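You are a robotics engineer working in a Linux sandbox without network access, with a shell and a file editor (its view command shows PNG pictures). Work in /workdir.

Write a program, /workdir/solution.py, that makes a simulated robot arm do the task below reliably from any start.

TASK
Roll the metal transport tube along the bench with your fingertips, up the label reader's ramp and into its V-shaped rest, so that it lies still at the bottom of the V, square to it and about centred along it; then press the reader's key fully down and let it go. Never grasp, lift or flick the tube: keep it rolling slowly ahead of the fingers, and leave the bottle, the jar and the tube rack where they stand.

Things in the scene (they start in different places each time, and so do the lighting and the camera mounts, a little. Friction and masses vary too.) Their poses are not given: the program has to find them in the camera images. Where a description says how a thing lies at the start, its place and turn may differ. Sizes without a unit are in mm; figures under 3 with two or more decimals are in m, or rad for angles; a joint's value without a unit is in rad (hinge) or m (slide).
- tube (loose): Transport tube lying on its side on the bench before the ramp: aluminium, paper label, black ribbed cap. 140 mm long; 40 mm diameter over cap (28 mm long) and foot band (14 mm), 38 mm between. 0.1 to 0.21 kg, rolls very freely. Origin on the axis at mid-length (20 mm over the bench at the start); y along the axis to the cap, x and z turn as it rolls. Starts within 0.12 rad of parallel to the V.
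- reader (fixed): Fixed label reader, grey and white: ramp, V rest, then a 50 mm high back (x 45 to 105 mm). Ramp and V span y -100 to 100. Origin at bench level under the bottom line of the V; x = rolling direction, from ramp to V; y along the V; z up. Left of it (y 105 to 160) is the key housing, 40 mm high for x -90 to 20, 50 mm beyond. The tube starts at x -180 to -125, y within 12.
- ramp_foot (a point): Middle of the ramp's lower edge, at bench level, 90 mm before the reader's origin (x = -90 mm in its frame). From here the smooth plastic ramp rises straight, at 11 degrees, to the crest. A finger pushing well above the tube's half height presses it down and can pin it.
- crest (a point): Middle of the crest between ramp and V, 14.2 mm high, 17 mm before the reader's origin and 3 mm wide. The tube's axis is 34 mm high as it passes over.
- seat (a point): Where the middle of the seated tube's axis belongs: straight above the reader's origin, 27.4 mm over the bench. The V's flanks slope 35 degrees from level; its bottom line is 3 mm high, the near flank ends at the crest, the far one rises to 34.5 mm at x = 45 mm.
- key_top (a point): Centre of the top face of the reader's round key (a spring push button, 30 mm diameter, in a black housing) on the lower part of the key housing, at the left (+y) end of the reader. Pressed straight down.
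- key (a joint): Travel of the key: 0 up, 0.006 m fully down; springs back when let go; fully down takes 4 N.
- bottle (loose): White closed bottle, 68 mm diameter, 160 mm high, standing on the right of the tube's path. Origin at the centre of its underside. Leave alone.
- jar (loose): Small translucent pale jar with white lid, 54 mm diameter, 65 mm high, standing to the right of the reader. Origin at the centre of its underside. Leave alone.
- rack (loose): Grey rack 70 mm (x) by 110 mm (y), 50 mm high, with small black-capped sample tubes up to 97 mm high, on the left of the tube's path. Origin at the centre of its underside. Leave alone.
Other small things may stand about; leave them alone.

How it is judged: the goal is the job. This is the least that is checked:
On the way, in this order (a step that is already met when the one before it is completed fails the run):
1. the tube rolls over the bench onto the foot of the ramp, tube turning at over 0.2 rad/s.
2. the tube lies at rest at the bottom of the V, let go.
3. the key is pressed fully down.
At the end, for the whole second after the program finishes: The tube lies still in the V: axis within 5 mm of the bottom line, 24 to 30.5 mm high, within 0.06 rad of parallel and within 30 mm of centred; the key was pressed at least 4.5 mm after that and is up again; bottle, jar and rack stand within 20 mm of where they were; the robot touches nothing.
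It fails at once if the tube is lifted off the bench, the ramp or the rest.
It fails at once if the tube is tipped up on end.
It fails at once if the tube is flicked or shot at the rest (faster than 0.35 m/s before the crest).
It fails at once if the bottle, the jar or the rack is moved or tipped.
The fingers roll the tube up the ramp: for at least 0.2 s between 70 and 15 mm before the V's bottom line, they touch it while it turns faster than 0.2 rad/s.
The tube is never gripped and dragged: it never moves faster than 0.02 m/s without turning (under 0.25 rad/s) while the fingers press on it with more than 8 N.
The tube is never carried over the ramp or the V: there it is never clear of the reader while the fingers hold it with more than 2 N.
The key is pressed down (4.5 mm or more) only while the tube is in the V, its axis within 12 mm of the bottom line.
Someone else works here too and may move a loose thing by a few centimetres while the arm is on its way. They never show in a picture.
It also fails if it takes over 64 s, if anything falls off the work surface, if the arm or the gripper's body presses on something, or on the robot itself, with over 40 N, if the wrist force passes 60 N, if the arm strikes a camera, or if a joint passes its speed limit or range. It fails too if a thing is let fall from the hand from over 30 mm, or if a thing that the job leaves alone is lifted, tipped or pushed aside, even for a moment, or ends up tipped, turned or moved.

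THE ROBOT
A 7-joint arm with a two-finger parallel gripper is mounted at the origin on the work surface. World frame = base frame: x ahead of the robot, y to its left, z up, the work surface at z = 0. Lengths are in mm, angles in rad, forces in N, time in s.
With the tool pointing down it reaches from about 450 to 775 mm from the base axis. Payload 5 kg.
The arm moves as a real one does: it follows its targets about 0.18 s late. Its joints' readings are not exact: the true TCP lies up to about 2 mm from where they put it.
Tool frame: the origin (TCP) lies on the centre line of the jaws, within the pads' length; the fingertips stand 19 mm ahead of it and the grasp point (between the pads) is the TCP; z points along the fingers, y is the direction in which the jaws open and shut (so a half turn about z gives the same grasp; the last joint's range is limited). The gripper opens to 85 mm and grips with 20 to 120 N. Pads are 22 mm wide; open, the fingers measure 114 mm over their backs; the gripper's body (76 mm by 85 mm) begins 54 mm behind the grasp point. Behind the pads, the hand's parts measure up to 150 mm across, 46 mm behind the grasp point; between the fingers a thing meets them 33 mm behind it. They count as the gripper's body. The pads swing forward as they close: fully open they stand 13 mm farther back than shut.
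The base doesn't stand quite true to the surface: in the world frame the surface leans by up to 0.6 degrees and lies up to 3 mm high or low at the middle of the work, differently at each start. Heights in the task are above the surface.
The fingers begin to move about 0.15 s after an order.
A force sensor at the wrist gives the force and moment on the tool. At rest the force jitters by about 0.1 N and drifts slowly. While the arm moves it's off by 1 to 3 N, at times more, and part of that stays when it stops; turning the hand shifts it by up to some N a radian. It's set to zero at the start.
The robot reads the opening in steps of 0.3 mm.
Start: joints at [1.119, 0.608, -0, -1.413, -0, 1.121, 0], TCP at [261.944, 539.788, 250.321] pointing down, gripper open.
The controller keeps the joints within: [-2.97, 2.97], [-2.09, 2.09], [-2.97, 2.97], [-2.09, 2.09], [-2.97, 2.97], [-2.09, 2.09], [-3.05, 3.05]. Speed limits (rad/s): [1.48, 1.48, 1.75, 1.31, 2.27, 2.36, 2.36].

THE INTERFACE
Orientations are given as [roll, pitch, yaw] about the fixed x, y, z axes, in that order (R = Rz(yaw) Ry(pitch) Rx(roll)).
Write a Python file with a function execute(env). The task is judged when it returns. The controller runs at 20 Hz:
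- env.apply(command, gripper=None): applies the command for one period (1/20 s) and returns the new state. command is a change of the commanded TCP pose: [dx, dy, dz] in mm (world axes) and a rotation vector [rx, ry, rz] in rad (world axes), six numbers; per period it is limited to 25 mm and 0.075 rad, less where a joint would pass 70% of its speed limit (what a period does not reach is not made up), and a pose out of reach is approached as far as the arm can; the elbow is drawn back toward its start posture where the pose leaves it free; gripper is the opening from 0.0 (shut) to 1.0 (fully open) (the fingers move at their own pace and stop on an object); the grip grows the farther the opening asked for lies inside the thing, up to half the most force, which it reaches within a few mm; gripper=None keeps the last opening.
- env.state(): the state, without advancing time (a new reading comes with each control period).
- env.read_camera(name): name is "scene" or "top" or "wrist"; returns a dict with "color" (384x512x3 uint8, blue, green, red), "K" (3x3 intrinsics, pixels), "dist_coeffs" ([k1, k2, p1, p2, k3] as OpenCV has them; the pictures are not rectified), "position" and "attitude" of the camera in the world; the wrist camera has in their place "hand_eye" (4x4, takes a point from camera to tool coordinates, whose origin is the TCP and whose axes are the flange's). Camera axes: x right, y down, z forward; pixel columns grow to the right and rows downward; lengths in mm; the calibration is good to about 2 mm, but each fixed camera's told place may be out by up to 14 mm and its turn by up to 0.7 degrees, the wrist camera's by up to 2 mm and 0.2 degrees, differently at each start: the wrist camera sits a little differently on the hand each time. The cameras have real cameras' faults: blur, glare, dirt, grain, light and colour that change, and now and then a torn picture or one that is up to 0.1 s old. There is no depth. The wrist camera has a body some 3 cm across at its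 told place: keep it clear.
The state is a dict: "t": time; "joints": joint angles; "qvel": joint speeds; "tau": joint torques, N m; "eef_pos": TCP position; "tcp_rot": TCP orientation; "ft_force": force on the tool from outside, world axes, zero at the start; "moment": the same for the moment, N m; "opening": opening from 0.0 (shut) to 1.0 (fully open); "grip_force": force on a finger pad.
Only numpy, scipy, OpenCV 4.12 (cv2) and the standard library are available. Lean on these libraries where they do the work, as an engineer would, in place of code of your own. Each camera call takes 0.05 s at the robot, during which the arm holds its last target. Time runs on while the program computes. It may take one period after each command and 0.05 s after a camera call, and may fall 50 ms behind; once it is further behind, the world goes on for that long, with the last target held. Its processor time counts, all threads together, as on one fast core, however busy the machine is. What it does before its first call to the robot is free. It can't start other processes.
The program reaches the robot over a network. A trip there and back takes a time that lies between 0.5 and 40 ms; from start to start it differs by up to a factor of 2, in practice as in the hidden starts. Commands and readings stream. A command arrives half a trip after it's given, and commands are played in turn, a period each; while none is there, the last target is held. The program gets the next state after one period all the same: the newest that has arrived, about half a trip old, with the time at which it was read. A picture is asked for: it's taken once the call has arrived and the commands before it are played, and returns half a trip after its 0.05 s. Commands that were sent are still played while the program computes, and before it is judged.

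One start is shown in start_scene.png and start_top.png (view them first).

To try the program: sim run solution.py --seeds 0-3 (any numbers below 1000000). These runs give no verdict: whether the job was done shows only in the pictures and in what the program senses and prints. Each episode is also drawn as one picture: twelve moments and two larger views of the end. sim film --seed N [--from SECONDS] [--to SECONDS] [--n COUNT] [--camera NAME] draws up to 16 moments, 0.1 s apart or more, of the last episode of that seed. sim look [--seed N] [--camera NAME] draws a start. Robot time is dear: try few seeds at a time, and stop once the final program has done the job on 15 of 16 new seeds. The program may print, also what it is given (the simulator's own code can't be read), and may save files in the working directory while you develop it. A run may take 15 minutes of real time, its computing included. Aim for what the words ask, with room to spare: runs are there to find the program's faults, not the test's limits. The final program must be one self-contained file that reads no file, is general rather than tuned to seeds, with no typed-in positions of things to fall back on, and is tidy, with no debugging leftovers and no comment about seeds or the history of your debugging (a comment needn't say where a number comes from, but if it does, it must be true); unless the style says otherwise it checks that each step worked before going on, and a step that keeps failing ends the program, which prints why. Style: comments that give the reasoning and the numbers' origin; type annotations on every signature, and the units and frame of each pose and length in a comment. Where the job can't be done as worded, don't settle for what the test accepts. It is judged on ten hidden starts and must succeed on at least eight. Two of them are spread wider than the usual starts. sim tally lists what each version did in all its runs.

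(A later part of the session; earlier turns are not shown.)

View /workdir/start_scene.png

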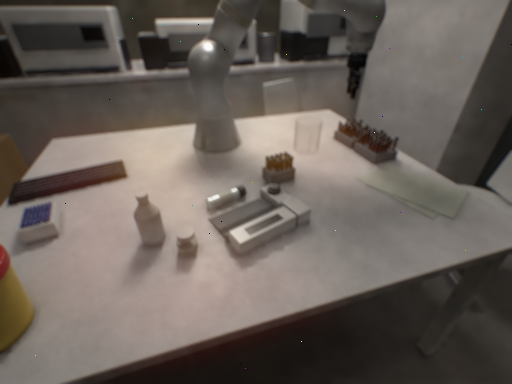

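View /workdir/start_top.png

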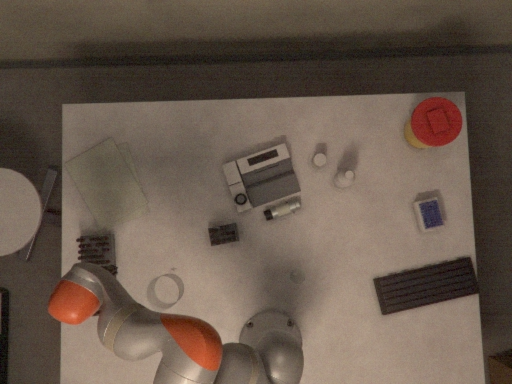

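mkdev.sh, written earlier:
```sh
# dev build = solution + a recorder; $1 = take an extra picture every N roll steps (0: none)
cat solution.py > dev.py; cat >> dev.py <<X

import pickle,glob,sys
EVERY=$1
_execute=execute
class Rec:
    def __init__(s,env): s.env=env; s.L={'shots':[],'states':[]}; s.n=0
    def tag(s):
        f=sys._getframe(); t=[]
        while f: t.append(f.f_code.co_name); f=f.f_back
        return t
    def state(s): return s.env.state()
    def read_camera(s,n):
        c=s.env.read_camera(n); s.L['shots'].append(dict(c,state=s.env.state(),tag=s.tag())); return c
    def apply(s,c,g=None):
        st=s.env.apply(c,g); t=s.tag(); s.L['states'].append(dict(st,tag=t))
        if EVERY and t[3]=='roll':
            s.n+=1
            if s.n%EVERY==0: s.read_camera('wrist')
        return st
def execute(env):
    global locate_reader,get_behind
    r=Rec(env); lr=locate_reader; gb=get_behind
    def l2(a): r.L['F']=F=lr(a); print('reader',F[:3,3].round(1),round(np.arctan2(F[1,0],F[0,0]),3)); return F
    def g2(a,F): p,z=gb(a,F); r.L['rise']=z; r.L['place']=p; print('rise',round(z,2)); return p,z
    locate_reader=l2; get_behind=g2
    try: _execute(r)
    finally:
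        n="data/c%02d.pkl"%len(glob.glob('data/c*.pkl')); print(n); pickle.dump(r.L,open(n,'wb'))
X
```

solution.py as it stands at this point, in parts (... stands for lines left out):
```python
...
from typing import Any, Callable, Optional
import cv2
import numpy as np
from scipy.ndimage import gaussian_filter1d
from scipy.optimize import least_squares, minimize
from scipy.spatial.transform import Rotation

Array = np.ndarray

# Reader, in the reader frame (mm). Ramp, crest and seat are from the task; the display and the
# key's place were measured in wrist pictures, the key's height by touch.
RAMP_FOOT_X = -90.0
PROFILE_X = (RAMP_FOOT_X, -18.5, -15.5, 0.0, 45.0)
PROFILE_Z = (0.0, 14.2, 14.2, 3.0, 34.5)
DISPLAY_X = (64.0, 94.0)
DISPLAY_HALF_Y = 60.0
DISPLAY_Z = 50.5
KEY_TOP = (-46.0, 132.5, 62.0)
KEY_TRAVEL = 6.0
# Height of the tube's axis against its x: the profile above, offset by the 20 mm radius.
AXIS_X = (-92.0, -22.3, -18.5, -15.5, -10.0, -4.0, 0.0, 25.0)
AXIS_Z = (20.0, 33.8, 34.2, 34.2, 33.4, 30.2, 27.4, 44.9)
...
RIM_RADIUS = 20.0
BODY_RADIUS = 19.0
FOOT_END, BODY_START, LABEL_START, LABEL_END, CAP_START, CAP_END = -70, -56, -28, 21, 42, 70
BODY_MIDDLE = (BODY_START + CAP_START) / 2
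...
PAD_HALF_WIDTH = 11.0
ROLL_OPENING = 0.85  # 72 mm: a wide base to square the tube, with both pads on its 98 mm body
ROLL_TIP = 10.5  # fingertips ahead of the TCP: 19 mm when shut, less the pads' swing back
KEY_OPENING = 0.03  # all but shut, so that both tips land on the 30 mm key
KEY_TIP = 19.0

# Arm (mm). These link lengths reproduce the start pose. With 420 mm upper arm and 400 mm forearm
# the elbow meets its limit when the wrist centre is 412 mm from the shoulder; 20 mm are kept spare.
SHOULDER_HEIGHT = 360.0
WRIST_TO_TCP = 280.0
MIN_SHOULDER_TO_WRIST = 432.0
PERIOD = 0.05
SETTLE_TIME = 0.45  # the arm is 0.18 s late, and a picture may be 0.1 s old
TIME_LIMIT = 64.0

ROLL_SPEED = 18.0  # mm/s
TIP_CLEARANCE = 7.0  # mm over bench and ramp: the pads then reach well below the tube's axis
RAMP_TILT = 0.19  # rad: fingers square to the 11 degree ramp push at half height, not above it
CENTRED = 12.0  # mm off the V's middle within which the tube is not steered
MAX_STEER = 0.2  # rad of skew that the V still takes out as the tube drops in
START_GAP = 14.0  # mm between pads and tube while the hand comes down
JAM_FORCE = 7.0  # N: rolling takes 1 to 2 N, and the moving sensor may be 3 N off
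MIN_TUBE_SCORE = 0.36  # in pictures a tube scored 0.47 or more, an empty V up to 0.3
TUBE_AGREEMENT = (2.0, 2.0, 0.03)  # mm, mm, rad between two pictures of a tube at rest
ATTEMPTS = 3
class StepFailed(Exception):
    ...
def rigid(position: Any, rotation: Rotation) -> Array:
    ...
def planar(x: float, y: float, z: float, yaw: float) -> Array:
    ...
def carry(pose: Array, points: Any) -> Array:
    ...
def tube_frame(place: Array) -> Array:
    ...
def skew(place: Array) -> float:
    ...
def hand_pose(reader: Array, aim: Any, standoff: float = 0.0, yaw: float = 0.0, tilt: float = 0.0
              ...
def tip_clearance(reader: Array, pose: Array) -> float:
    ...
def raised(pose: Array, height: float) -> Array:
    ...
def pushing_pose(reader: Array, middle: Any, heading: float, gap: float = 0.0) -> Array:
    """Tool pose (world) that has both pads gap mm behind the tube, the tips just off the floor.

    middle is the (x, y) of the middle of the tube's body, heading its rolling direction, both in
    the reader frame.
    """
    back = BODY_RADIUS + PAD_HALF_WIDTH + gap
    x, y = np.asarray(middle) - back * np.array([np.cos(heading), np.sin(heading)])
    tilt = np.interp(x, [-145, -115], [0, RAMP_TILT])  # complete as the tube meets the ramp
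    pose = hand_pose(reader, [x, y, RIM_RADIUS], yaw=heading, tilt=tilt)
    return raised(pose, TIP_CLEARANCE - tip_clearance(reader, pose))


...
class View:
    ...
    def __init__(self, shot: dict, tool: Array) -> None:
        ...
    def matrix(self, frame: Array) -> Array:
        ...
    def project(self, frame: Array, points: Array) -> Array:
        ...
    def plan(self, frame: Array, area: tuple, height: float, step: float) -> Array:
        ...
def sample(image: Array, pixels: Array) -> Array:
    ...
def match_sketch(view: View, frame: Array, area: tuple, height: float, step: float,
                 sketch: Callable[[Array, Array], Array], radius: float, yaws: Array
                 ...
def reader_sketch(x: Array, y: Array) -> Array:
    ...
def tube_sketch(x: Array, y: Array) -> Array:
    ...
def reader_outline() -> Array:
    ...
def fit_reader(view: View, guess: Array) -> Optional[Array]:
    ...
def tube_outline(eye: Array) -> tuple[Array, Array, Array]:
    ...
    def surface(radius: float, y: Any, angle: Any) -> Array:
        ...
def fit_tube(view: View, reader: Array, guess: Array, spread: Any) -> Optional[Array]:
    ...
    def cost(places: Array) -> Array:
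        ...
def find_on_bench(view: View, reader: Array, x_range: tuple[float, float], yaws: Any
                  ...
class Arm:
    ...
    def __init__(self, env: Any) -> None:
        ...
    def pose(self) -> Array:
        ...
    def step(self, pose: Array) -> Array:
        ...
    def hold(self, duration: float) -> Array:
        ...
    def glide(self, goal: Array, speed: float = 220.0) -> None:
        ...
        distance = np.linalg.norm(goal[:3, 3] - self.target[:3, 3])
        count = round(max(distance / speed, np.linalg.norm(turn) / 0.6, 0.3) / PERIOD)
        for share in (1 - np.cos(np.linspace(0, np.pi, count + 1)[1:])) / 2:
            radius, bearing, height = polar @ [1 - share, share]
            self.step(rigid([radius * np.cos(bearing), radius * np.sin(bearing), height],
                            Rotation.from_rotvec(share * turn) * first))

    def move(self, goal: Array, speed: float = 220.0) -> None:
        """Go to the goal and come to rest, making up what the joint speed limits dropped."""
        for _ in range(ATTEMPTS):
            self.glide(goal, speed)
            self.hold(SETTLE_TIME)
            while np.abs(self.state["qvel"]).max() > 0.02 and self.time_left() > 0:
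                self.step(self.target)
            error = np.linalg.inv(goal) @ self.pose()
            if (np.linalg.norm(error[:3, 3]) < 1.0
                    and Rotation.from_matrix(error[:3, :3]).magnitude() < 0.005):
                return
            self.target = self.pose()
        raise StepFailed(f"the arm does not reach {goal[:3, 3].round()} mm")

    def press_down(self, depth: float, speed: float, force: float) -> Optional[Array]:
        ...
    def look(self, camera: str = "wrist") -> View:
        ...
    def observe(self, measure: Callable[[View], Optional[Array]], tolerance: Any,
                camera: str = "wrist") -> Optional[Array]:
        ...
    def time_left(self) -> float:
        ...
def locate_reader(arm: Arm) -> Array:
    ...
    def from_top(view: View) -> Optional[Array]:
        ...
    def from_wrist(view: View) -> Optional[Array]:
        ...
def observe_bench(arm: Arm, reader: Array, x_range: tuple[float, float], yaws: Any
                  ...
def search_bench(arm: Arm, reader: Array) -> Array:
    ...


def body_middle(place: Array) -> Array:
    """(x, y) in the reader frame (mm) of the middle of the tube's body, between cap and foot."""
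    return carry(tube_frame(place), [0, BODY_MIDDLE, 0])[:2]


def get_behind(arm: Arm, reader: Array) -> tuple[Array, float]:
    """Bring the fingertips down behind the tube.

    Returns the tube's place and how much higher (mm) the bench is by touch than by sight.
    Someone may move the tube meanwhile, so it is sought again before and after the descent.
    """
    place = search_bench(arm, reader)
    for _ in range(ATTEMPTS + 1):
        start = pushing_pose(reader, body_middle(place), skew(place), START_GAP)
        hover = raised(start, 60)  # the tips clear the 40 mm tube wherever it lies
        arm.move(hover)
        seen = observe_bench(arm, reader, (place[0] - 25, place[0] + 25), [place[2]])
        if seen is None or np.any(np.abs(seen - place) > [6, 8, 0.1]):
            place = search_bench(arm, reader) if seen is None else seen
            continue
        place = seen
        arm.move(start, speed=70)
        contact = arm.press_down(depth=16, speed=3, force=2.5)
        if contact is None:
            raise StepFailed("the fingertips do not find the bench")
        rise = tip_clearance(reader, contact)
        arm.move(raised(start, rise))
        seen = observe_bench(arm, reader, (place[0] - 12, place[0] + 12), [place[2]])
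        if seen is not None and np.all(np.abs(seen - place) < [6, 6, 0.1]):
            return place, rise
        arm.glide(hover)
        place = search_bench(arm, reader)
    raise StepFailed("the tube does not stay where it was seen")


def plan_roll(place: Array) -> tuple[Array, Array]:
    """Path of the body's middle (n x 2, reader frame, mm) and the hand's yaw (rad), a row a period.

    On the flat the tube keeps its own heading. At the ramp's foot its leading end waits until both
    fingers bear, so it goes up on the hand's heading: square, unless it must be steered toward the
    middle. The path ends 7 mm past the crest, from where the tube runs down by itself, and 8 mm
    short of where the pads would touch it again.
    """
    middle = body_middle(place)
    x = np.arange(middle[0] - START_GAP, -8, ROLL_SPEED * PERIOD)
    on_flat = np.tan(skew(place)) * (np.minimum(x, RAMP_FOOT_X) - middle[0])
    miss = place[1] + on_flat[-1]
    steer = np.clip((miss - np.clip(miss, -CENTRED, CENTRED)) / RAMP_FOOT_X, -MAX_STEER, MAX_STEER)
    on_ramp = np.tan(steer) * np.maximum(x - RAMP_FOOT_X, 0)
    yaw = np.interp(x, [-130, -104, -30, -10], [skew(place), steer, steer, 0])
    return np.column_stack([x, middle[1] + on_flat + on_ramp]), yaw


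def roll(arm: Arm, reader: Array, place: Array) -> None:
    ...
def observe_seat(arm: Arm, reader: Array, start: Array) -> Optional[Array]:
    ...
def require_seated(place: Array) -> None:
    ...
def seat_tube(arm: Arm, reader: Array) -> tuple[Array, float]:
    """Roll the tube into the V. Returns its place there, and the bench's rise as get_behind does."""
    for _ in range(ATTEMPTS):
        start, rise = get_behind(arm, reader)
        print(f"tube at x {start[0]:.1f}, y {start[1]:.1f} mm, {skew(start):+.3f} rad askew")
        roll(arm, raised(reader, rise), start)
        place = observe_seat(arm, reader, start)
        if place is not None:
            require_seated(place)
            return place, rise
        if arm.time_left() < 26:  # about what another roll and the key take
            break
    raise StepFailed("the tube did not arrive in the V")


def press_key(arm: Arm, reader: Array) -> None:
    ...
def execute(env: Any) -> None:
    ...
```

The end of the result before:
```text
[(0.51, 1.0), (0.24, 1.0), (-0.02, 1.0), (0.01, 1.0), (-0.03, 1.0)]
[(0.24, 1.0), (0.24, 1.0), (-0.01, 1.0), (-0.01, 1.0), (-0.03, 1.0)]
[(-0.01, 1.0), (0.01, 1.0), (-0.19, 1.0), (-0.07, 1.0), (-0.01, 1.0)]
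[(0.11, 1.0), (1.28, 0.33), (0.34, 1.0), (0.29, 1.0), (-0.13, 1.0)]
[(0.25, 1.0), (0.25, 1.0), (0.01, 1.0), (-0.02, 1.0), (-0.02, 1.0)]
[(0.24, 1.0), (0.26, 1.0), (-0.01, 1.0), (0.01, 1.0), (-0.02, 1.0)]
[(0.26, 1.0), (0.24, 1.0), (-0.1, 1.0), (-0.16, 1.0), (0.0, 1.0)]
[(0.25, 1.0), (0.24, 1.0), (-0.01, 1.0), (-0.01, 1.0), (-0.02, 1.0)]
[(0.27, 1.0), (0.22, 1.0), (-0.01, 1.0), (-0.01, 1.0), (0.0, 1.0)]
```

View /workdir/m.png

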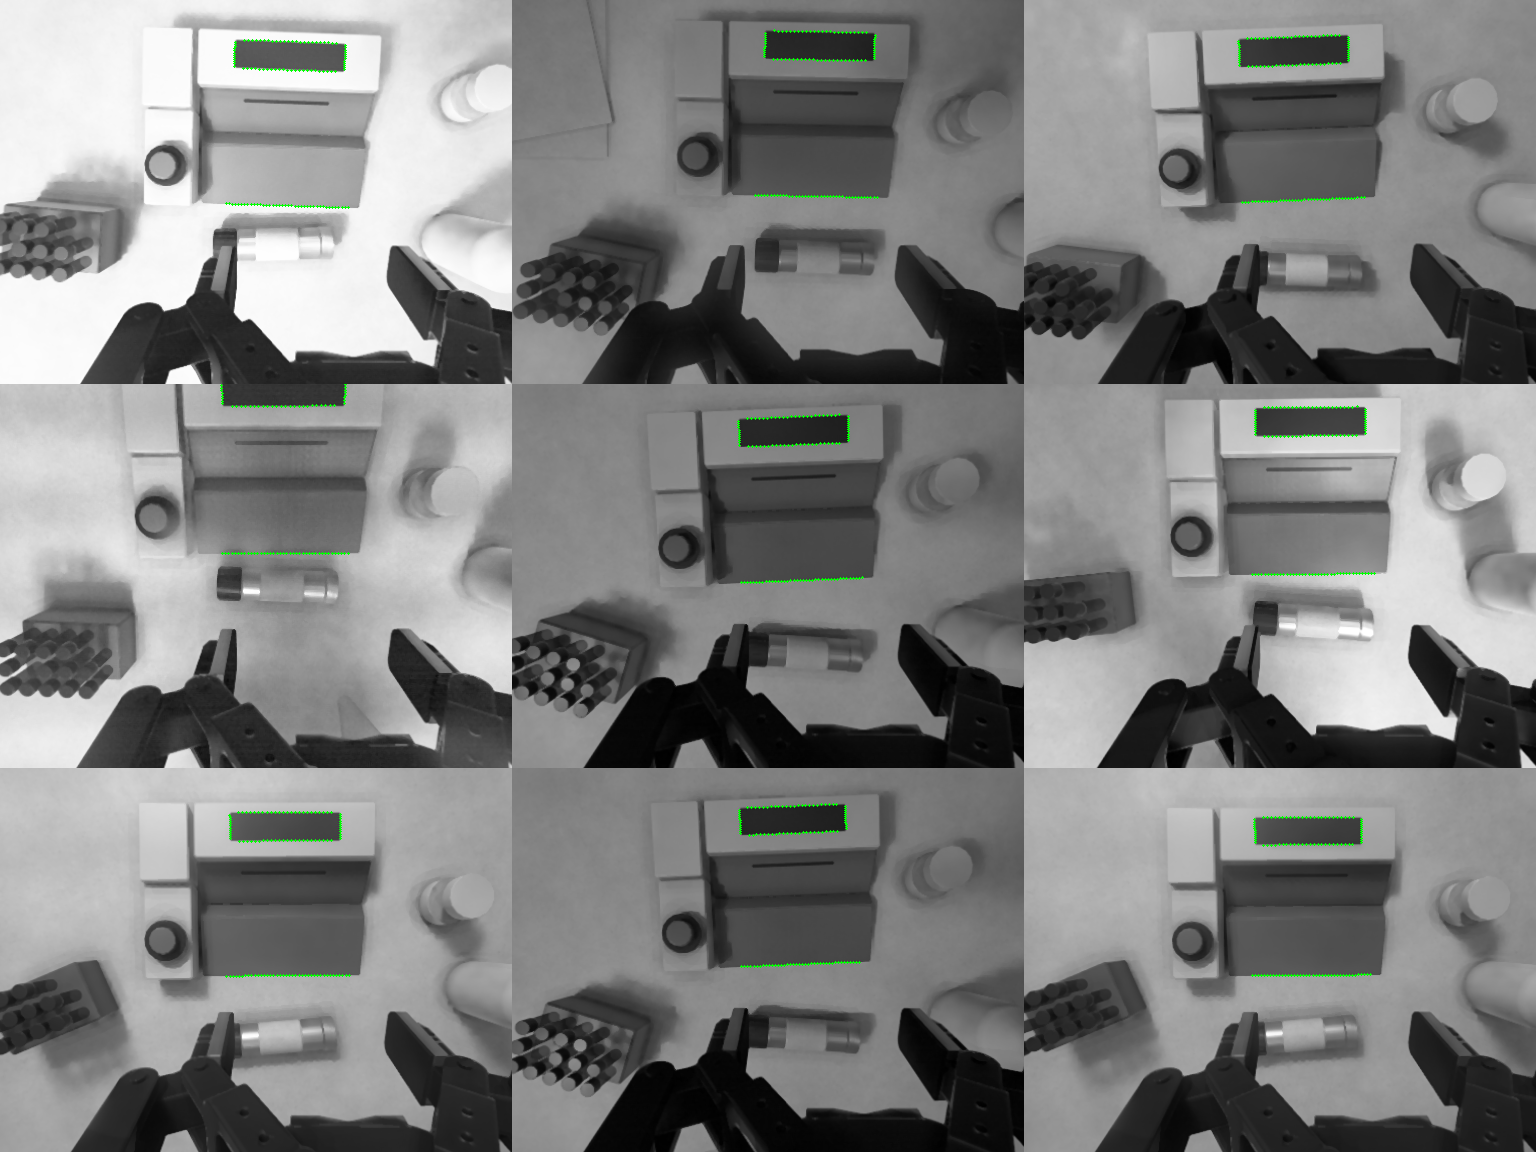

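```bash
cd /workdir; python3 - <<'E'
s=open('solution.py').read()
def rep(a,b):
    global s
    assert s.count(a)==1,a
    s=s.replace(a,b)
def between(a,b,new):
    global s
    i=s.index(a); j=s.index(b,i); s=s[:i]+new+s[j:]
rep("DISPLAY_X = (64.0, 94.0)\nDISPLAY_HALF_Y = 60.0","HOUSING_Y = 105.0\nDISPLAY_X = (62.8, 92.3)\nDISPLAY_HALF_Y = 59.5")
rep("# Reader, in the reader frame (mm). Ramp, crest and seat are from the task; the display and the\n# key's place were measured in wrist pictures, the key's height by touch.",
    "# Reader, in the reader frame (mm). The display and the key's top were measured from wrist pictures\n# and by touch; the rest is from the task.")
rep('''            self.hold(SETTLE_TIME)
            while np.abs(self.state["qvel"]).max() > 0.02 and self.time_left() > 0:
                self.step(self.target)
''','''            self.settle()
''')
rep('''    def move(self, goal''','''    def settle(self) -> None:
        """Stand until the TCP, which follows 0.18 s late, has all but stopped (under 2 mm/s)."""
        self.hold(0.3)
        for _ in range(10):
            before = self.pose()[:3, 3]
            self.hold(0.1)
            if np.linalg.norm(self.pose()[:3, 3] - before) < 0.2:
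                return

    def move(self, goal''')
rep("SETTLE_TIME = 0.45  # the arm is 0.18 s late, and a picture may be 0.1 s old\n","")
between("def get_behind","def plan_roll",'''def touch_bench(arm: Arm, reader: Array, start: Array) -> float:
    """How much higher (mm) the bench is by touch than by sight, under the tool pose start."""
    arm.move(start, speed=70)
    contact = arm.press_down(depth=TIP_CLEARANCE + 9, speed=3, force=2.5)
    if contact is None:
        raise StepFailed("the fingertips do not find the bench")
    return tip_clearance(reader, contact)


def get_behind(arm: Arm, reader: Array) -> tuple[Array, float]:
    """Bring the fingertips down behind the tube; returns its place and the rise from touch_bench.

    Someone may move the tube meanwhile, so the hand comes down only after a fresh look from just
    above it. From any lower the tube would no longer fit into the picture.
    """
    place = search_bench(arm, reader)
    rise = None
    for _ in range(2 * ATTEMPTS):
        start = pushing_pose(reader, body_middle(place), skew(place), START_GAP)
        arm.move(raised(start, 60), speed=150)  # the tips clear the 40 mm tube wherever it lies
        seen = observe_bench(arm, reader, (place[0] - 25, place[0] + 25), [place[2]])
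        if seen is None:
            place = search_bench(arm, reader)
        elif np.any(np.abs(seen - place) > [4, 4, 0.05]):
            place = seen
        elif rise is None:
            rise = touch_bench(arm, reader, start)
        else:
            arm.move(raised(start, rise), speed=70)
            return seen, rise
    raise StepFailed("the tube does not stay where it was seen")


''')
rep('''    steer = np.clip((miss''','''    if miss + CAP_END > HOUSING_Y:
        raise StepFailed("the tube lies so far to the left that it would roll into the key housing")
    steer = np.clip((miss''')
rep('''Returns its place there, and the bench's rise as get_behind does."""''','''Returns its place there and the rise from touch_bench."""''')
open('solution.py','w').write(s)
E
bash mkdev.sh 0;  sim run dev.py --seeds 7-10
```

```text
seed 7: ran (37.98 s, 0.69 s of it while the program computed)
  peaks (forces smoothed over 0.04 s; joint_speed as a share of its limit): {'wrist_N': 16.65, 'joint_speed': 0.5}
  printed:
    reader [ 6.621e+02 -1.640e+01  6.000e-01] -0.195
    rise -0.49
    tube at x -162.9, y 5.6 mm, +0.079 rad askew
    tube seated: +0.0 mm across, +14.5 mm along, +0.009 rad askew
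    key pressed to its stop; it came back with 2.9 N
    tube seated: -0.0 mm across, +15.1 mm along, +0.002 rad askew
    done
    data/c10.pkl
seed 8: ran (36.8 s, 0.71 s of it while the program computed)
  peaks (forces smoothed over 0.04 s; joint_speed as a share of its limit): {'wrist_N': 14.78, 'joint_speed': 0.51}
  printed:
    reader [ 5.871e+02  6.240e+01 -5.000e-01] 0.172
    rise -0.38
    tube at x -132.3, y -4.7 mm, -0.035 rad askew
    tube seated: +0.0 mm across, -6.3 mm along, -0.017 rad askew
    key pressed to its stop; it came back with 2.9 N
    tube seated: +0.0 mm across, -6.2 mm along, -0.022 rad askew
    done
    data/c12.pkl
seed 9: ran (37.03 s, 0.58 s of it while the program computed)
  peaks (forces smoothed over 0.04 s; joint_speed as a share of its limit): {'wrist_N': 15.35, 'joint_speed': 0.5}
  printed:
    reader [677.3 -59.7  -0.8] 0.168
    rise 0.04
    tube at x -139.7, y 7.1 mm, +0.124 rad askew
    tube seated: -0.0 mm across, +17.6 mm along, -0.010 rad askew
    key pressed to its stop; it came back with 3.1 N
    tube seated: -0.0 mm across, +17.5 mm along, -0.008 rad askew
    done
    data/c09.pkl
seed 10: ran (36.58 s, 0.82 s of it while the program computed)
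  peaks (forces smoothed over 0.04 s; joint_speed as a share of its limit): {'wrist_N': 15.23, 'joint_speed': 0.5}
  printed:
    reader [ 6.084e+02  4.160e+01 -4.000e-01] -0.245
    rise 2.03
    tube at x -151.6, y -11.6 mm, +0.086 rad askew
    tube seated: -0.3 mm across, -1.8 mm along, -0.000 rad askew
    key pressed to its stop; it came back with 2.3 N
    tube seated: +0.0 mm across, -1.9 mm along, +0.003 rad askew
    done
    data/c11.pkl
seed 7 drawn, picture: /workdir/pics/film_19_7.png
seed 8 drawn, picture: /workdir/pics/film_19_8.png
seed 9 drawn, picture: /workdir/pics/film_19_9.png
seed 10 drawn, picture: /workdir/pics/film_19_10.png
4 run
```

```bash
cd /workdir; sed -i 's/^CENTRED = 12.0/CENTRED = 10.0/; s/# complete as the tube meets the ramp/# complete once the tube is on the ramp/' solution.py; awk 'length>100{print FILENAME": "FNR}' solution.py; cat solution.py
```

View /workdir/pics/film_19_9.png

```text
solution.py: 179
solution.py: 442
"""Roll the transport tube up the label reader's ramp into its V, then press the key.

The top camera finds the reader roughly; the wrist camera fixes it and finds the tube. The
fingertips touch the bench behind the tube to learn its height. Then the side edges of the two
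open pads push the tube slowly ahead, square it at the ramp's foot and take it over the crest. The
key is pressed by feel once the wrist camera has seen the tube at rest in the V.

Units are mm, rad, N and s throughout. A "pose" is a 4x4 matrix from a thing's frame to the world
frame. The reader frame is the task's: origin on the bench under the V's bottom line, x the rolling
direction, y along the V, z up. A "place" is the tube's (x, y, yaw) in the reader frame.
"""

from typing import Any, Callable, Optional

import cv2
import numpy as np
from scipy.ndimage import gaussian_filter1d
from scipy.optimize import least_squares, minimize
from scipy.spatial.transform import Rotation

Array = np.ndarray

# Reader, in the reader frame (mm). The display and the key's top were measured from wrist pictures
# and by touch; the rest is from the task.
RAMP_FOOT_X = -90.0
PROFILE_X = (RAMP_FOOT_X, -18.5, -15.5, 0.0, 45.0)
PROFILE_Z = (0.0, 14.2, 14.2, 3.0, 34.5)
HOUSING_Y = 105.0
DISPLAY_X = (62.8, 92.3)
DISPLAY_HALF_Y = 59.5
DISPLAY_Z = 50.5
KEY_TOP = (-46.0, 132.5, 62.0)
KEY_TRAVEL = 6.0
# Height of the tube's axis against its x: the profile above, offset by the 20 mm radius.
AXIS_X = (-92.0, -22.3, -18.5, -15.5, -10.0, -4.0, 0.0, 25.0)
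AXIS_Z = (20.0, 33.8, 34.2, 34.2, 33.4, 30.2, 27.4, 44.9)

# Tube, in its own frame (mm, y toward the cap). The label's ends were measured in pictures.
RIM_RADIUS = 20.0
BODY_RADIUS = 19.0
FOOT_END, BODY_START, LABEL_START, LABEL_END, CAP_START, CAP_END = -70, -56, -28, 21, 42, 70
BODY_MIDDLE = (BODY_START + CAP_START) / 2

# Hand, in the tool frame (mm).
PAD_HALF_WIDTH = 11.0
ROLL_OPENING = 0.85  # 72 mm: a wide base to square the tube, with both pads on its 98 mm body
ROLL_TIP = 10.5  # fingertips ahead of the TCP: 19 mm when shut, less the pads' swing back
KEY_OPENING = 0.03  # all but shut, so that both tips land on the 30 mm key
KEY_TIP = 19.0

# Arm (mm). These link lengths reproduce the start pose. With 420 mm upper arm and 400 mm forearm
# the elbow meets its limit when the wrist centre is 412 mm from the shoulder; 20 mm are kept spare.
SHOULDER_HEIGHT = 360.0
WRIST_TO_TCP = 280.0
MIN_SHOULDER_TO_WRIST = 432.0
PERIOD = 0.05
TIME_LIMIT = 64.0

ROLL_SPEED = 18.0  # mm/s
TIP_CLEARANCE = 7.0  # mm over bench and ramp: the pads then reach well below the tube's axis
RAMP_TILT = 0.19  # rad: fingers square to the 11 degree ramp push at half height, not above it
CENTRED = 10.0  # mm off the V's middle within which the tube is not steered
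MAX_STEER = 0.2  # rad of skew that the V still takes out as the tube drops in
START_GAP = 14.0  # mm between pads and tube while the hand comes down
JAM_FORCE = 7.0  # N: rolling takes 1 to 2 N, and the moving sensor may be 3 N off
MIN_TUBE_SCORE = 0.36  # in pictures a tube scored 0.47 or more, an empty V up to 0.3
TUBE_AGREEMENT = (2.0, 2.0, 0.03)  # mm, mm, rad between two pictures of a tube at rest
ATTEMPTS = 3


class StepFailed(Exception):
    """A step could not be done or confirmed; the message says why."""


# ---------------------------------------------------------------- geometry


def rigid(position: Any, rotation: Rotation) -> Array:
    """4x4 transform from a position (mm) and a rotation, or a stack of them from n of each."""
    pose = np.tile(np.eye(4), np.shape(position)[:-1] + (1, 1))
    pose[..., :3, :3] = rotation.as_matrix()
    pose[..., :3, 3] = position
    return pose


def planar(x: float, y: float, z: float, yaw: float) -> Array:
    """Upright frame at (x, y, z) mm, turned by yaw rad."""
    return rigid([x, y, z], Rotation.from_euler("z", yaw))


def carry(pose: Array, points: Any) -> Array:
    """Points (..., 3) in mm, taken from the pose's own frame to its parent frame."""
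    return np.asarray(points, float) @ pose[:3, :3].T + pose[:3, 3]


def tube_frame(place: Array) -> Array:
    """Tube frame in the reader frame for a place (or n places), resting on cap and foot band."""
    x, y, yaw = place.T
    span = 120.0  # mm between the middles of cap and foot band
    cap, foot = (np.interp(x + end * span / 2 * np.sin(yaw), AXIS_X, AXIS_Z) for end in (-1, 1))
    return rigid(np.transpose([x, y, (cap + foot) / 2]),
                 Rotation.from_euler("xz", np.transpose([(cap - foot) / span, yaw])))


def skew(place: Array) -> float:
    """Angle (rad) between the tube and the V, whichever end the cap is at."""
    return float(np.arctan(np.tan(place[2])))


def hand_pose(reader: Array, aim: Any, standoff: float = 0.0, yaw: float = 0.0, tilt: float = 0.0
              ) -> Array:
    """Tool pose (world) that points at aim (reader frame, mm) with the TCP standoff mm before it.

    At zero yaw (rad) the jaws open along the V and the wrist camera leads. A positive tilt (rad)
    puts the fingertips ahead of the wrist. Close to the base the tilt is cut back, below zero if
    need be, to keep the wrist within reach.
    """
    x, y, z = carry(reader, aim)
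    lever = WRIST_TO_TCP + standoff
    nearest = np.sqrt(MIN_SHOULDER_TO_WRIST ** 2 - (z + lever - SHOULDER_HEIGHT) ** 2)
    tilt = min(tilt, np.arcsin(np.clip((np.hypot(x, y) - nearest) / lever, -1, 1)))
    pointing = rigid(aim, Rotation.from_euler("xyz", [np.pi, -tilt, yaw]))
    return reader @ pointing @ planar(0, 0, -standoff, 0)


def tip_clearance(reader: Array, pose: Array) -> float:
    """Height (mm) of the open fingers' lowest tip corner over bench or ramp, for a tool pose."""
    corners = [[x, y, ROLL_TIP] for x in (-PAD_HALF_WIDTH, PAD_HALF_WIDTH) for y in (-42, 42)]
    x, _, z = carry(np.linalg.inv(reader) @ pose, corners).T
    return float(np.min(z - np.interp(x, PROFILE_X, PROFILE_Z)))


def raised(pose: Array, height: float) -> Array:
    """The pose moved up by height mm."""
    return planar(0, 0, height, 0) @ pose


def pushing_pose(reader: Array, middle: Any, heading: float, gap: float = 0.0) -> Array:
    """Tool pose (world) that has both pads gap mm behind the tube, the tips just off the floor.

    middle is the (x, y) of the middle of the tube's body, heading its rolling direction, both in
    the reader frame.
    """
    back = BODY_RADIUS + PAD_HALF_WIDTH + gap
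    x, y = np.asarray(middle) - back * np.array([np.cos(heading), np.sin(heading)])
    tilt = np.interp(x, [-145, -115], [0, RAMP_TILT])  # complete once the tube is on the ramp
    pose = hand_pose(reader, [x, y, RIM_RADIUS], yaw=heading, tilt=tilt)
    return raised(pose, TIP_CLEARANCE - tip_clearance(reader, pose))


# ---------------------------------------------------------------- vision


class View:
    """One undistorted picture, with the pose (world) of the camera that took it."""

    def __init__(self, shot: dict, tool: Array) -> None:
        if "hand_eye" in shot:
            self.pose = tool @ shot["hand_eye"]
        else:
            self.pose = rigid(shot["position"], Rotation.from_euler("xyz", shot["attitude"]))
        self.intrinsics = np.asarray(shot["K"], float)
        # The median removes hot pixels; the logarithm makes contrasts independent of exposure.
        grey = cv2.medianBlur(cv2.cvtColor(shot["color"], cv2.COLOR_BGR2GRAY), 3)
        grey = cv2.undistort(grey, self.intrinsics, np.asarray(shot["dist_coeffs"], float))
        self.grey = grey.astype(np.float32)
        self.log = np.log(self.grey + 10)

    def matrix(self, frame: Array) -> Array:
        """3x4 projection from the frame (a world pose, mm) to pixels."""
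        return self.intrinsics @ (np.linalg.inv(self.pose) @ frame)[:3]

    def project(self, frame: Array, points: Array) -> Array:
        """Pixels (..., 2) of points (..., 3) given in mm in the frame."""
        rays = carry(self.matrix(frame), points)
        return rays[..., :2] / rays[..., 2:]

    def plan(self, frame: Array, area: tuple, height: float, step: float) -> Array:
        """The area (x0, x1, y0, y1) of the frame at that height, step mm a pixel, x to the right."""
        x0, x1, y0, y1 = area
        grid = np.array([[step, 0, x0], [0, step, y0], [0, 0, height], [0, 0, 1]])
        size = (int((x1 - x0) / step) + 1, int((y1 - y0) / step) + 1)
        return cv2.warpPerspective(
            self.log, self.matrix(frame) @ grid, size,
            flags=cv2.INTER_LINEAR | cv2.WARP_INVERSE_MAP, borderMode=cv2.BORDER_REPLICATE)


def sample(image: Array, pixels: Array) -> Array:
    """Interpolated values of the image at pixels (..., n, 2)."""
    rows = pixels.reshape(-1, *pixels.shape[-2:]).astype(np.float32)
    values = cv2.remap(image, rows, None, cv2.INTER_LINEAR, borderMode=cv2.BORDER_REPLICATE)
    return values.reshape(pixels.shape[:-1])


def match_sketch(view: View, frame: Array, area: tuple, height: float, step: float,
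                 sketch: Callable[[Array, Array], Array], radius: float, yaws: Array
                 ) -> tuple[float, Array]:
    """Best correlation of a sketch with the plan view, and its (x, y, yaw) in the frame.

    The sketch's origin is sought within area (mm); the sketch lies within radius mm of it.
    """
    half = int(radius / step)
    plan = view.plan(frame, np.add(area, np.array([-1, 1, -1, 1]) * half * step), height, step)
    u, v = np.meshgrid(*2 * [np.arange(-half, half + 1) * step])
    best_score, best = -1.0, np.zeros(3)
    for yaw in yaws:
        shade = sketch(np.cos(yaw) * u + np.sin(yaw) * v, np.cos(yaw) * v - np.sin(yaw) * u)
        scores = cv2.matchTemplate(plan, np.nan_to_num(shade), cv2.TM_CCOEFF_NORMED,
                                   mask=np.isfinite(shade).astype(np.float32))
        scores[~(np.abs(scores) <= 1)] = 0  # featureless patches divide by zero
        _, score, _, (column, row) = cv2.minMaxLoc(scores)
        if score > best_score:
            best_score = score
            best = np.array([area[0] + column * step, area[2] + row * step, yaw])
    return best_score, best


def reader_sketch(x: Array, y: Array) -> Array:
    """Brightness of the reader from above at (x, y) mm in its frame; NaN where it is unknown."""
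    shade = np.full(x.shape, np.nan, np.float32)
    shade[(np.abs(x) <= 105) & (y >= -100) & (y <= 160)] = 1.0  # white case and bench
    shade[(x >= RAMP_FOOT_X) & (x <= 45) & (np.abs(y) <= 100)] = 0.5  # grey ramp and V
    shade[(x >= DISPLAY_X[0]) & (x <= DISPLAY_X[1]) & (np.abs(y) <= DISPLAY_HALF_Y)] = 0.0
    from_key = np.hypot(x - KEY_TOP[0], y - KEY_TOP[1])
    shade[from_key < 23] = 0.1  # black housing
    shade[from_key < 15] = 0.4
    return shade


def tube_sketch(x: Array, y: Array) -> Array:
    """Brightness of the tube from above at (x, y) mm in its frame; NaN where it is unknown.

    The aluminium mirrors its surroundings, so only the black cap against the rest is drawn.
    """
    shade = np.full(x.shape, np.nan, np.float32)
    shade[(np.abs(x) < RIM_RADIUS + 8) & (y > CAP_START - 8) & (y < CAP_END + 8)] = 0.8
    shade[(np.abs(x) < BODY_RADIUS - 4) & (y > LABEL_START) & (y < LABEL_END)] = 1.0
    shade[(np.abs(x) < RIM_RADIUS) & (y > CAP_START) & (y < CAP_END)] = 0.0
    return shade


def reader_outline() -> Array:
    """The reader's edges that no shadow blurs: the display's four and the ramp's foot.

    Each row holds a point on an edge, one 1 mm along it and one 1 mm to its brighter side
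    (reader frame, mm).
    """
    (near, far), side, top = DISPLAY_X, DISPLAY_HALF_Y, DISPLAY_Z
    edges = [([near, -side, top], [near, side, top], [-1, 0, 0], 24),
             ([far, -side, top], [far, side, top], [1, 0, 0], 24),
             ([near, -side, top], [far, -side, top], [0, -1, 0], 12),
             ([near, side, top], [far, side, top], [0, 1, 0], 12),
             ([RAMP_FOOT_X, -100, 0], [RAMP_FOOT_X, 85, 0], [-1, 0, 0], 40)]
    rows = []
    for start, end, bright, count in edges:
        run = np.subtract(end, start)
        points = start + np.linspace(0.08, 0.92, count)[:, None] * run
        rows.append(np.stack([points, points + run / np.linalg.norm(run), points + bright], 1))
    return np.concatenate(rows)


def fit_reader(view: View, guess: Array) -> Optional[Array]:
    """The reader's (x, y, z, yaw) in the world, from a guess good to some mm; None on a bad fit."""
    outline = reader_outline()
    for reach in (8, 4, 3):  # pixels searched on either side of each edge
        pixel, along, bright = view.project(planar(*guess), outline).transpose(1, 0, 2)
        tangent = (along - pixel) / np.linalg.norm(along - pixel, axis=1, keepdims=True)
        normal = tangent[:, ::-1] * [1, -1]
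        normal *= np.sign(np.sum((bright - pixel) * normal, axis=1, keepdims=True))
        offsets = np.arange(-reach, reach + 0.1, 0.25)
        lines = pixel[:, None] + offsets[:, None] * normal[:, None]
        profiles = sum(sample(view.grey, lines + k * tangent[:, None]) for k in (-1, 0, 1))
        slopes = gaussian_filter1d(profiles, 3, axis=1, order=1, mode="nearest")
        found = pixel + offsets[slopes.argmax(axis=1), None] * normal
        fit = least_squares(
            lambda p: np.sum((view.project(planar(*p), outline[:, 0]) - found) * normal, axis=1),
            guess, loss="cauchy", f_scale=0.5, x_scale=[1, 1, 1, 0.01])
        guess = fit.x
    # The display has 64% of the points, so this share needs the ramp's foot to fit as well.
    return guess if np.mean(np.abs(fit.fun) < 1.0) > 0.75 else None


def tube_outline(eye: Array) -> tuple[Array, Array, Array]:
    """The tube's edges as seen from eye (tube frame, mm), which bound the cap, which run across.

    The first array is edges x (1 mm inside, 1 mm outside) x points x 3, in the tube frame.
    """
    def surface(radius: float, y: Any, angle: Any) -> Array:
        y, angle = np.broadcast_arrays(y, angle)
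        return np.stack([radius * np.sin(angle), y, radius * np.cos(angle)], axis=-1)

    facing = np.arctan2(eye[0], eye[2])
    horizon = np.arccos(RIM_RADIUS / np.hypot(eye[0], eye[2]))
    ends = (FOOT_END, BODY_START, LABEL_START, LABEL_END, CAP_START, CAP_END)
    radii = (RIM_RADIUS, BODY_RADIUS, BODY_RADIUS, BODY_RADIUS, RIM_RADIUS)
    edges = []
    for start, end, radius in zip(ends, ends[1:], radii):
        y = np.linspace(start + 2, end - 2, 10)
        for angle in (facing - horizon, facing + horizon):
            pair = [surface(radius - 1, y, angle), surface(radius + 1, y, angle)]
            edges.append((pair, start == CAP_START, False))
    arc = facing + np.linspace(-0.85, 0.85, 10) * horizon
    for y, outward, radius in ((FOOT_END, -1, RIM_RADIUS), (LABEL_START, -1, BODY_RADIUS),
                               (LABEL_END, 1, BODY_RADIUS), (CAP_START, -1, RIM_RADIUS),
                               (CAP_END, 1, RIM_RADIUS)):
        pair = [surface(radius, y - outward, arc), surface(radius, y + outward, arc)]
< truncated lines 309-338 >
...umn_stack([dx + lever * (np.sin(yaw) - np.sin(guess[2])),
                                      dy - lever * (np.cos(yaw) - np.cos(guess[2])), turn])
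    costs = np.concatenate([cost(batch) for batch in np.array_split(trials, 20)])
    fits = [minimize(cost, start, method="Nelder-Mead", options={
                "initial_simplex": start + np.vstack([np.zeros(3), np.diag([1, 1, 0.015])]),
                "xatol": 0.02, "fatol": 1e-3})
            for start in trials[np.argsort(costs)[:3]]]
    best = min(fits, key=lambda fit: fit.fun)
    return best.x if -best.fun > MIN_TUBE_SCORE else None


def find_on_bench(view: View, reader: Array, x_range: tuple[float, float], yaws: Any
                  ) -> Optional[Array]:
    """The tube's place on the bench, where its black cap stands out; None if it is not seen.

    The cap is sought within x_range (reader frame, mm), the yaw within 0.3 rad of one of yaws.
    """
    height = RIM_RADIUS + 5  # its upper half is what shows
    _, guess = match_sketch(view, reader, (*x_range, -70, 70), height, 1.5, tube_sketch, 86, yaws)
    return fit_tube(view, reader, guess, (6, 4.5, 0.3))


# ---------------------------------------------------------------- robot


class Arm:
    """Absolute motion on top of the robot's relative commands. All poses are tool poses (world)."""

    def __init__(self, env: Any) -> None:
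        self.env = env
        self.state = env.state()
        self.target = self.pose()
        self.opening = ROLL_OPENING

    def pose(self) -> Array:
        """The pose that the robot last reported."""
        return rigid(self.state["eef_pos"], Rotation.from_euler("xyz", self.state["tcp_rot"]))

    def step(self, pose: Array) -> Array:
        """Command the pose for one period; returns the wrist force (world, N)."""
        turn = Rotation.from_matrix(pose[:3, :3] @ self.target[:3, :3].T).as_rotvec()
        self.state = self.env.apply(np.append(pose[:3, 3] - self.target[:3, 3], turn), self.opening)
        self.target = pose
        return self.state["ft_force"]

    def hold(self, duration: float) -> Array:
        """Stand for duration s; returns the mean wrist force (world, N)."""
        return np.mean([self.step(self.target) for _ in range(round(duration / PERIOD))], axis=0)

    def glide(self, goal: Array, speed: float = 220.0) -> None:
        """Ease to the goal at a mean speed in mm/s, on an arc about the base to stay in reach."""
        poses = np.array([self.target, goal])
        x, y, z = poses[:, :3, 3].T
        polar = np.array([np.hypot(x, y), np.arctan2(y, x), z])
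        first, last = Rotation.from_matrix(poses[:, :3, :3])
        turn = (last * first.inv()).as_rotvec()
        distance = np.linalg.norm(goal[:3, 3] - self.target[:3, 3])
        count = round(max(distance / speed, np.linalg.norm(turn) / 0.6, 0.3) / PERIOD)
        for share in (1 - np.cos(np.linspace(0, np.pi, count + 1)[1:])) / 2:
            radius, bearing, height = polar @ [1 - share, share]
            self.step(rigid([radius * np.cos(bearing), radius * np.sin(bearing), height],
                            Rotation.from_rotvec(share * turn) * first))

    def settle(self) -> None:
        """Stand until the TCP, which follows 0.18 s late, has all but stopped (under 2 mm/s)."""
        self.hold(0.3)
        for _ in range(10):
            before = self.pose()[:3, 3]
            self.hold(0.1)
            if np.linalg.norm(self.pose()[:3, 3] - before) < 0.2:
                return

    def move(self, goal: Array, speed: float = 220.0) -> None:
        """Go to the goal and come to rest, making up what the joint speed limits dropped."""
        for _ in range(ATTEMPTS):
            self.glide(goal, speed)
            self.settle()
            error = np.linalg.inv(goal) @ self.pose()
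            if (np.linalg.norm(error[:3, 3]) < 1.0
                    and Rotation.from_matrix(error[:3, :3]).magnitude() < 0.005):
                return
            self.target = self.pose()
        raise StepFailed(f"the arm does not reach {goal[:3, 3].round()} mm")

    def press_down(self, depth: float, speed: float, force: float) -> Optional[Array]:
        """Descend up to depth mm at speed mm/s until the fingers meet force N; returns that pose.

        Arm and bench are stiff, some 25 N/mm, so the target, which leads the arm, is at once
        taken back to where the arm is.
        """
        zero = self.hold(0.2)[2]
        for _ in range(round(depth / speed / PERIOD)):
            if self.step(raised(self.target, -speed * PERIOD))[2] - zero > force:
                contact = raised(self.target, self.pose()[2, 3] - self.target[2, 3])
                self.step(contact)
                return contact
        return None

    def look(self, camera: str = "wrist") -> View:
        """Take a picture; the arm should be at rest."""
        shot = self.env.read_camera(camera)
        self.state = self.env.state()
        return View(shot, self.pose())

    def observe(self, measure: Callable[[View], Optional[Array]], tolerance: Any,
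                camera: str = "wrist") -> Optional[Array]:
        """A measurement on which two pictures agree, which rules out torn ones and moving things."""
        results: list[Array] = []
        for _ in range(5):
            result = measure(self.look(camera))
            if result is not None:
                for earlier in results:
                    if np.all(np.abs(result - earlier) <= tolerance):
                        return (result + earlier) / 2
                results.append(result)
            self.hold(0.15)
        return None

    def time_left(self) -> float:
        """Seconds until the task's time limit."""
        return TIME_LIMIT - self.state["t"]


# ---------------------------------------------------------------- the job


def locate_reader(arm: Arm) -> Array:
    """The reader's pose (world, mm): roughly from the top camera, then from the wrist camera."""
    def from_top(view: View) -> Optional[Array]:
        # The part of the bench that the arm can work on, with the ramp facing the arm.
        score, found = match_sketch(view, np.eye(4), (400, 900, -450, 450), 45, 4, reader_sketch,
                                    195, np.arange(-1.2, 1.21, 0.1))
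        return found if score > 0.5 else None

    top = arm.observe(from_top, [10, 10, 0.15], "top")
    if top is None:
        raise StepFailed("the top camera does not show the reader")
    rough = planar(top[0], top[1], 0, top[2])

    def from_wrist(view: View) -> Optional[Array]:
        # The top camera may be out by 14 mm, and by 0.7 degrees at 1.9 m: 37 mm in all.
        _, (x, y, yaw) = match_sketch(view, rough, (-60, 60, -60, 60), 45, 3, reader_sketch, 195,
                                      np.arange(-0.15, 0.16, 0.03))
        return fit_reader(view, np.append(carry(rough, [x, y, 0]), top[2] + yaw))

    # The tilt makes the camera look nearly straight down, with the reader clear of the fingers.
    # Here and below, the further viewpoints are for when glare or dirt spoils the first.
    for aim, standoff in (([-30, 0, 0], 280), ([-10, 40, 0], 310), ([-40, -30, 0], 250)):
        arm.move(hand_pose(rough, aim, standoff, tilt=0.25))
        found = arm.observe(from_wrist, [1.5, 1.5, 3, 0.01])
        if found is not None:
            return planar(*found)
    raise StepFailed("the wrist camera gives no clean fit of the reader")


def observe_bench(arm: Arm, reader: Array, x_range: tuple[float, float], yaws: Any
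                  ) -> Optional[Array]:
    """The place of a tube at rest on the bench, as find_on_bench, seen from where the arm is."""
    return arm.observe(lambda view: find_on_bench(view, reader, x_range, yaws), TUBE_AGREEMENT)


def search_bench(arm: Arm, reader: Array) -> Array:
    """The tube's place on the bench before the ramp, with its cap at either end."""
    for aim, standoff in (([-200, -10, 0], 160), ([-230, 20, 0], 190), ([-200, -40, 0], 190)):
        arm.move(hand_pose(reader, aim, standoff))
        place = observe_bench(arm, reader, (-235, -95), (0, np.pi))
        if place is not None:
            return place
    raise StepFailed("the tube is not to be seen on the bench before the ramp")


def body_middle(place: Array) -> Array:
    """(x, y) in the reader frame (mm) of the middle of the tube's body, between cap and foot."""
    return carry(tube_frame(place), [0, BODY_MIDDLE, 0])[:2]


def touch_bench(arm: Arm, reader: Array, start: Array) -> float:
    """How much higher (mm) the bench is by touch than by sight, under the tool pose start."""
    arm.move(start, speed=70)
    contact = arm.press_down(depth=TIP_CLEARANCE + 9, speed=3, force=2.5)
    if contact is None:
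        raise StepFailed("the fingertips do not find the bench")
    return tip_clearance(reader, contact)


def get_behind(arm: Arm, reader: Array) -> tuple[Array, float]:
    """Bring the fingertips down behind the tube; returns its place and the rise from touch_bench.

    Someone may move the tube meanwhile, so the hand comes down only after a fresh look from just
    above it. From any lower the tube would no longer fit into the picture.
    """
    place = search_bench(arm, reader)
    rise = None
    for _ in range(2 * ATTEMPTS):
        start = pushing_pose(reader, body_middle(place), skew(place), START_GAP)
        arm.move(raised(start, 60), speed=150)  # the tips clear the 40 mm tube wherever it lies
        seen = observe_bench(arm, reader, (place[0] - 25, place[0] + 25), [place[2]])
        if seen is None:
            place = search_bench(arm, reader)
        elif np.any(np.abs(seen - place) > [4, 4, 0.05]):
            place = seen
        elif rise is None:
            rise = touch_bench(arm, reader, start)
        else:
            arm.move(raised(start, rise), speed=70)
            return seen, rise
    raise StepFailed("the tube does not stay where it was seen")


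def plan_roll(place: Array) -> tuple[Array, Array]:
    """Path of the body's middle (n x 2, reader frame, mm) and the hand's yaw (rad), a row a period.

    On the flat the tube keeps its own heading. At the ramp's foot its leading end waits until both
    fingers bear, so it goes up on the hand's heading: square, unless it must be steered toward the
    middle. The path ends 7 mm past the crest, from where the tube runs down by itself, and 8 mm
    short of where the pads would touch it again.
    """
    middle = body_middle(place)
    x = np.arange(middle[0] - START_GAP, -8, ROLL_SPEED * PERIOD)
    on_flat = np.tan(skew(place)) * (np.minimum(x, RAMP_FOOT_X) - middle[0])
    miss = place[1] + on_flat[-1]
    if miss + CAP_END > HOUSING_Y:
        raise StepFailed("the tube lies so far to the left that it would roll into the key housing")
    steer = np.clip((miss - np.clip(miss, -CENTRED, CENTRED)) / RAMP_FOOT_X, -MAX_STEER, MAX_STEER)
    on_ramp = np.tan(steer) * np.maximum(x - RAMP_FOOT_X, 0)
    yaw = np.interp(x, [-130, -104, -30, -10], [skew(place), steer, steer, 0])
    return np.column_stack([x, middle[1] + on_flat + on_ramp]), yaw


def roll(arm: Arm, reader: Array, place: Array) -> None:
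    """Push the tube from its place over the crest; if it jams, let it back down to the bench."""
    poses = [pushing_pose(reader, *row) for row in zip(*plan_roll(place))]
    arm.glide(poses[0], speed=ROLL_SPEED)
    zero = arm.hold(0.2)
    for index, pose in enumerate(poses):
        if np.linalg.norm(arm.step(pose) - zero) > JAM_FORCE:
            print("the tube jams: backing off")
            for earlier in poses[index::-2]:
                arm.step(earlier)
            break
    arm.hold(0.5)
    arm.glide(raised(arm.target, 50), speed=100)


def observe_seat(arm: Arm, reader: Array, start: Array) -> Optional[Array]:
    """The tube's place if it lies at rest in the V, otherwise None.

    start, its place on the bench, tells which end the cap is at.
    """
    seat = np.array([0, 0, start[2] - skew(start)])
    for aim, standoff in (([-65, -10, 0], 130), ([-80, -35, 0], 150)):
        arm.move(hand_pose(reader, aim, standoff))
        place = arm.observe(lambda view: fit_tube(view, reader, seat, (6, 42, 0.075)),
                            TUBE_AGREEMENT)
        if place is not None:
            return place
    return None


def require_seated(place: Array) -> None:
    """Stop unless the place is within the task's tolerances of the seat."""
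    text = f"{place[0]:+.1f} mm across, {place[1]:+.1f} mm along, {skew(place):+.3f} rad askew"
    if abs(place[0]) > 5 or abs(place[1]) > 30 or abs(skew(place)) > 0.06:
        raise StepFailed(f"the tube lies badly in the V: {text}")
    print(f"tube seated: {text}")


def seat_tube(arm: Arm, reader: Array) -> tuple[Array, float]:
    """Roll the tube into the V. Returns its place there and the rise from touch_bench."""
    for _ in range(ATTEMPTS):
        start, rise = get_behind(arm, reader)
        print(f"tube at x {start[0]:.1f}, y {start[1]:.1f} mm, {skew(start):+.3f} rad askew")
        roll(arm, raised(reader, rise), start)
        place = observe_seat(arm, reader, start)
        if place is not None:
            require_seated(place)
            return place, rise
        if arm.time_left() < 26:  # about what another roll and the key take
            break
    raise StepFailed("the tube did not arrive in the V")


def press_key(arm: Arm, reader: Array) -> None:
    """Press the key to its stop with both fingertips, and let it go."""
    arm.opening = KEY_OPENING
    on_key = hand_pose(reader, KEY_TOP, KEY_TIP)
    arm.move(raised(on_key, 45), speed=150)
    for _ in range(ATTEMPTS):
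        arm.move(raised(on_key, 5), speed=80)
        # The spring takes 4 N at most, so 7 N can only be the stop, even with the sensor's error.
        stop = arm.press_down(depth=KEY_TRAVEL + 11, speed=4, force=7)
        if stop is None:
            continue
        arm.hold(0.3)
        # A key, unlike its housing, follows the fingers up and still pushes on them.
        arm.move(raised(stop, KEY_TRAVEL / 3))
        pushed = arm.hold(0.3)[2]
        arm.move(raised(stop, KEY_TRAVEL + 6), speed=20)
        spring = pushed - arm.hold(0.3)[2]
        if spring > 1.0:
            print(f"key pressed to its stop; it came back with {spring:.1f} N")
            arm.glide(raised(on_key, 45), speed=100)
            return
    raise StepFailed("the key was not felt to go down and spring back")


def execute(env: Any) -> None:
    """Do the job, or print the step that failed."""
    arm = Arm(env)
    try:
        reader = locate_reader(arm)
        place, rise = seat_tube(arm, reader)
        press_key(arm, raised(reader, rise))
        place = observe_seat(arm, reader, place)
        if place is None:
            raise StepFailed("the tube is no longer seen in the V")
        require_seated(place)
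        print("done")
    except StepFailed as reason:
        print(f"stopped: {reason}")
        arm.glide(raised(arm.target, 50), speed=80)
```

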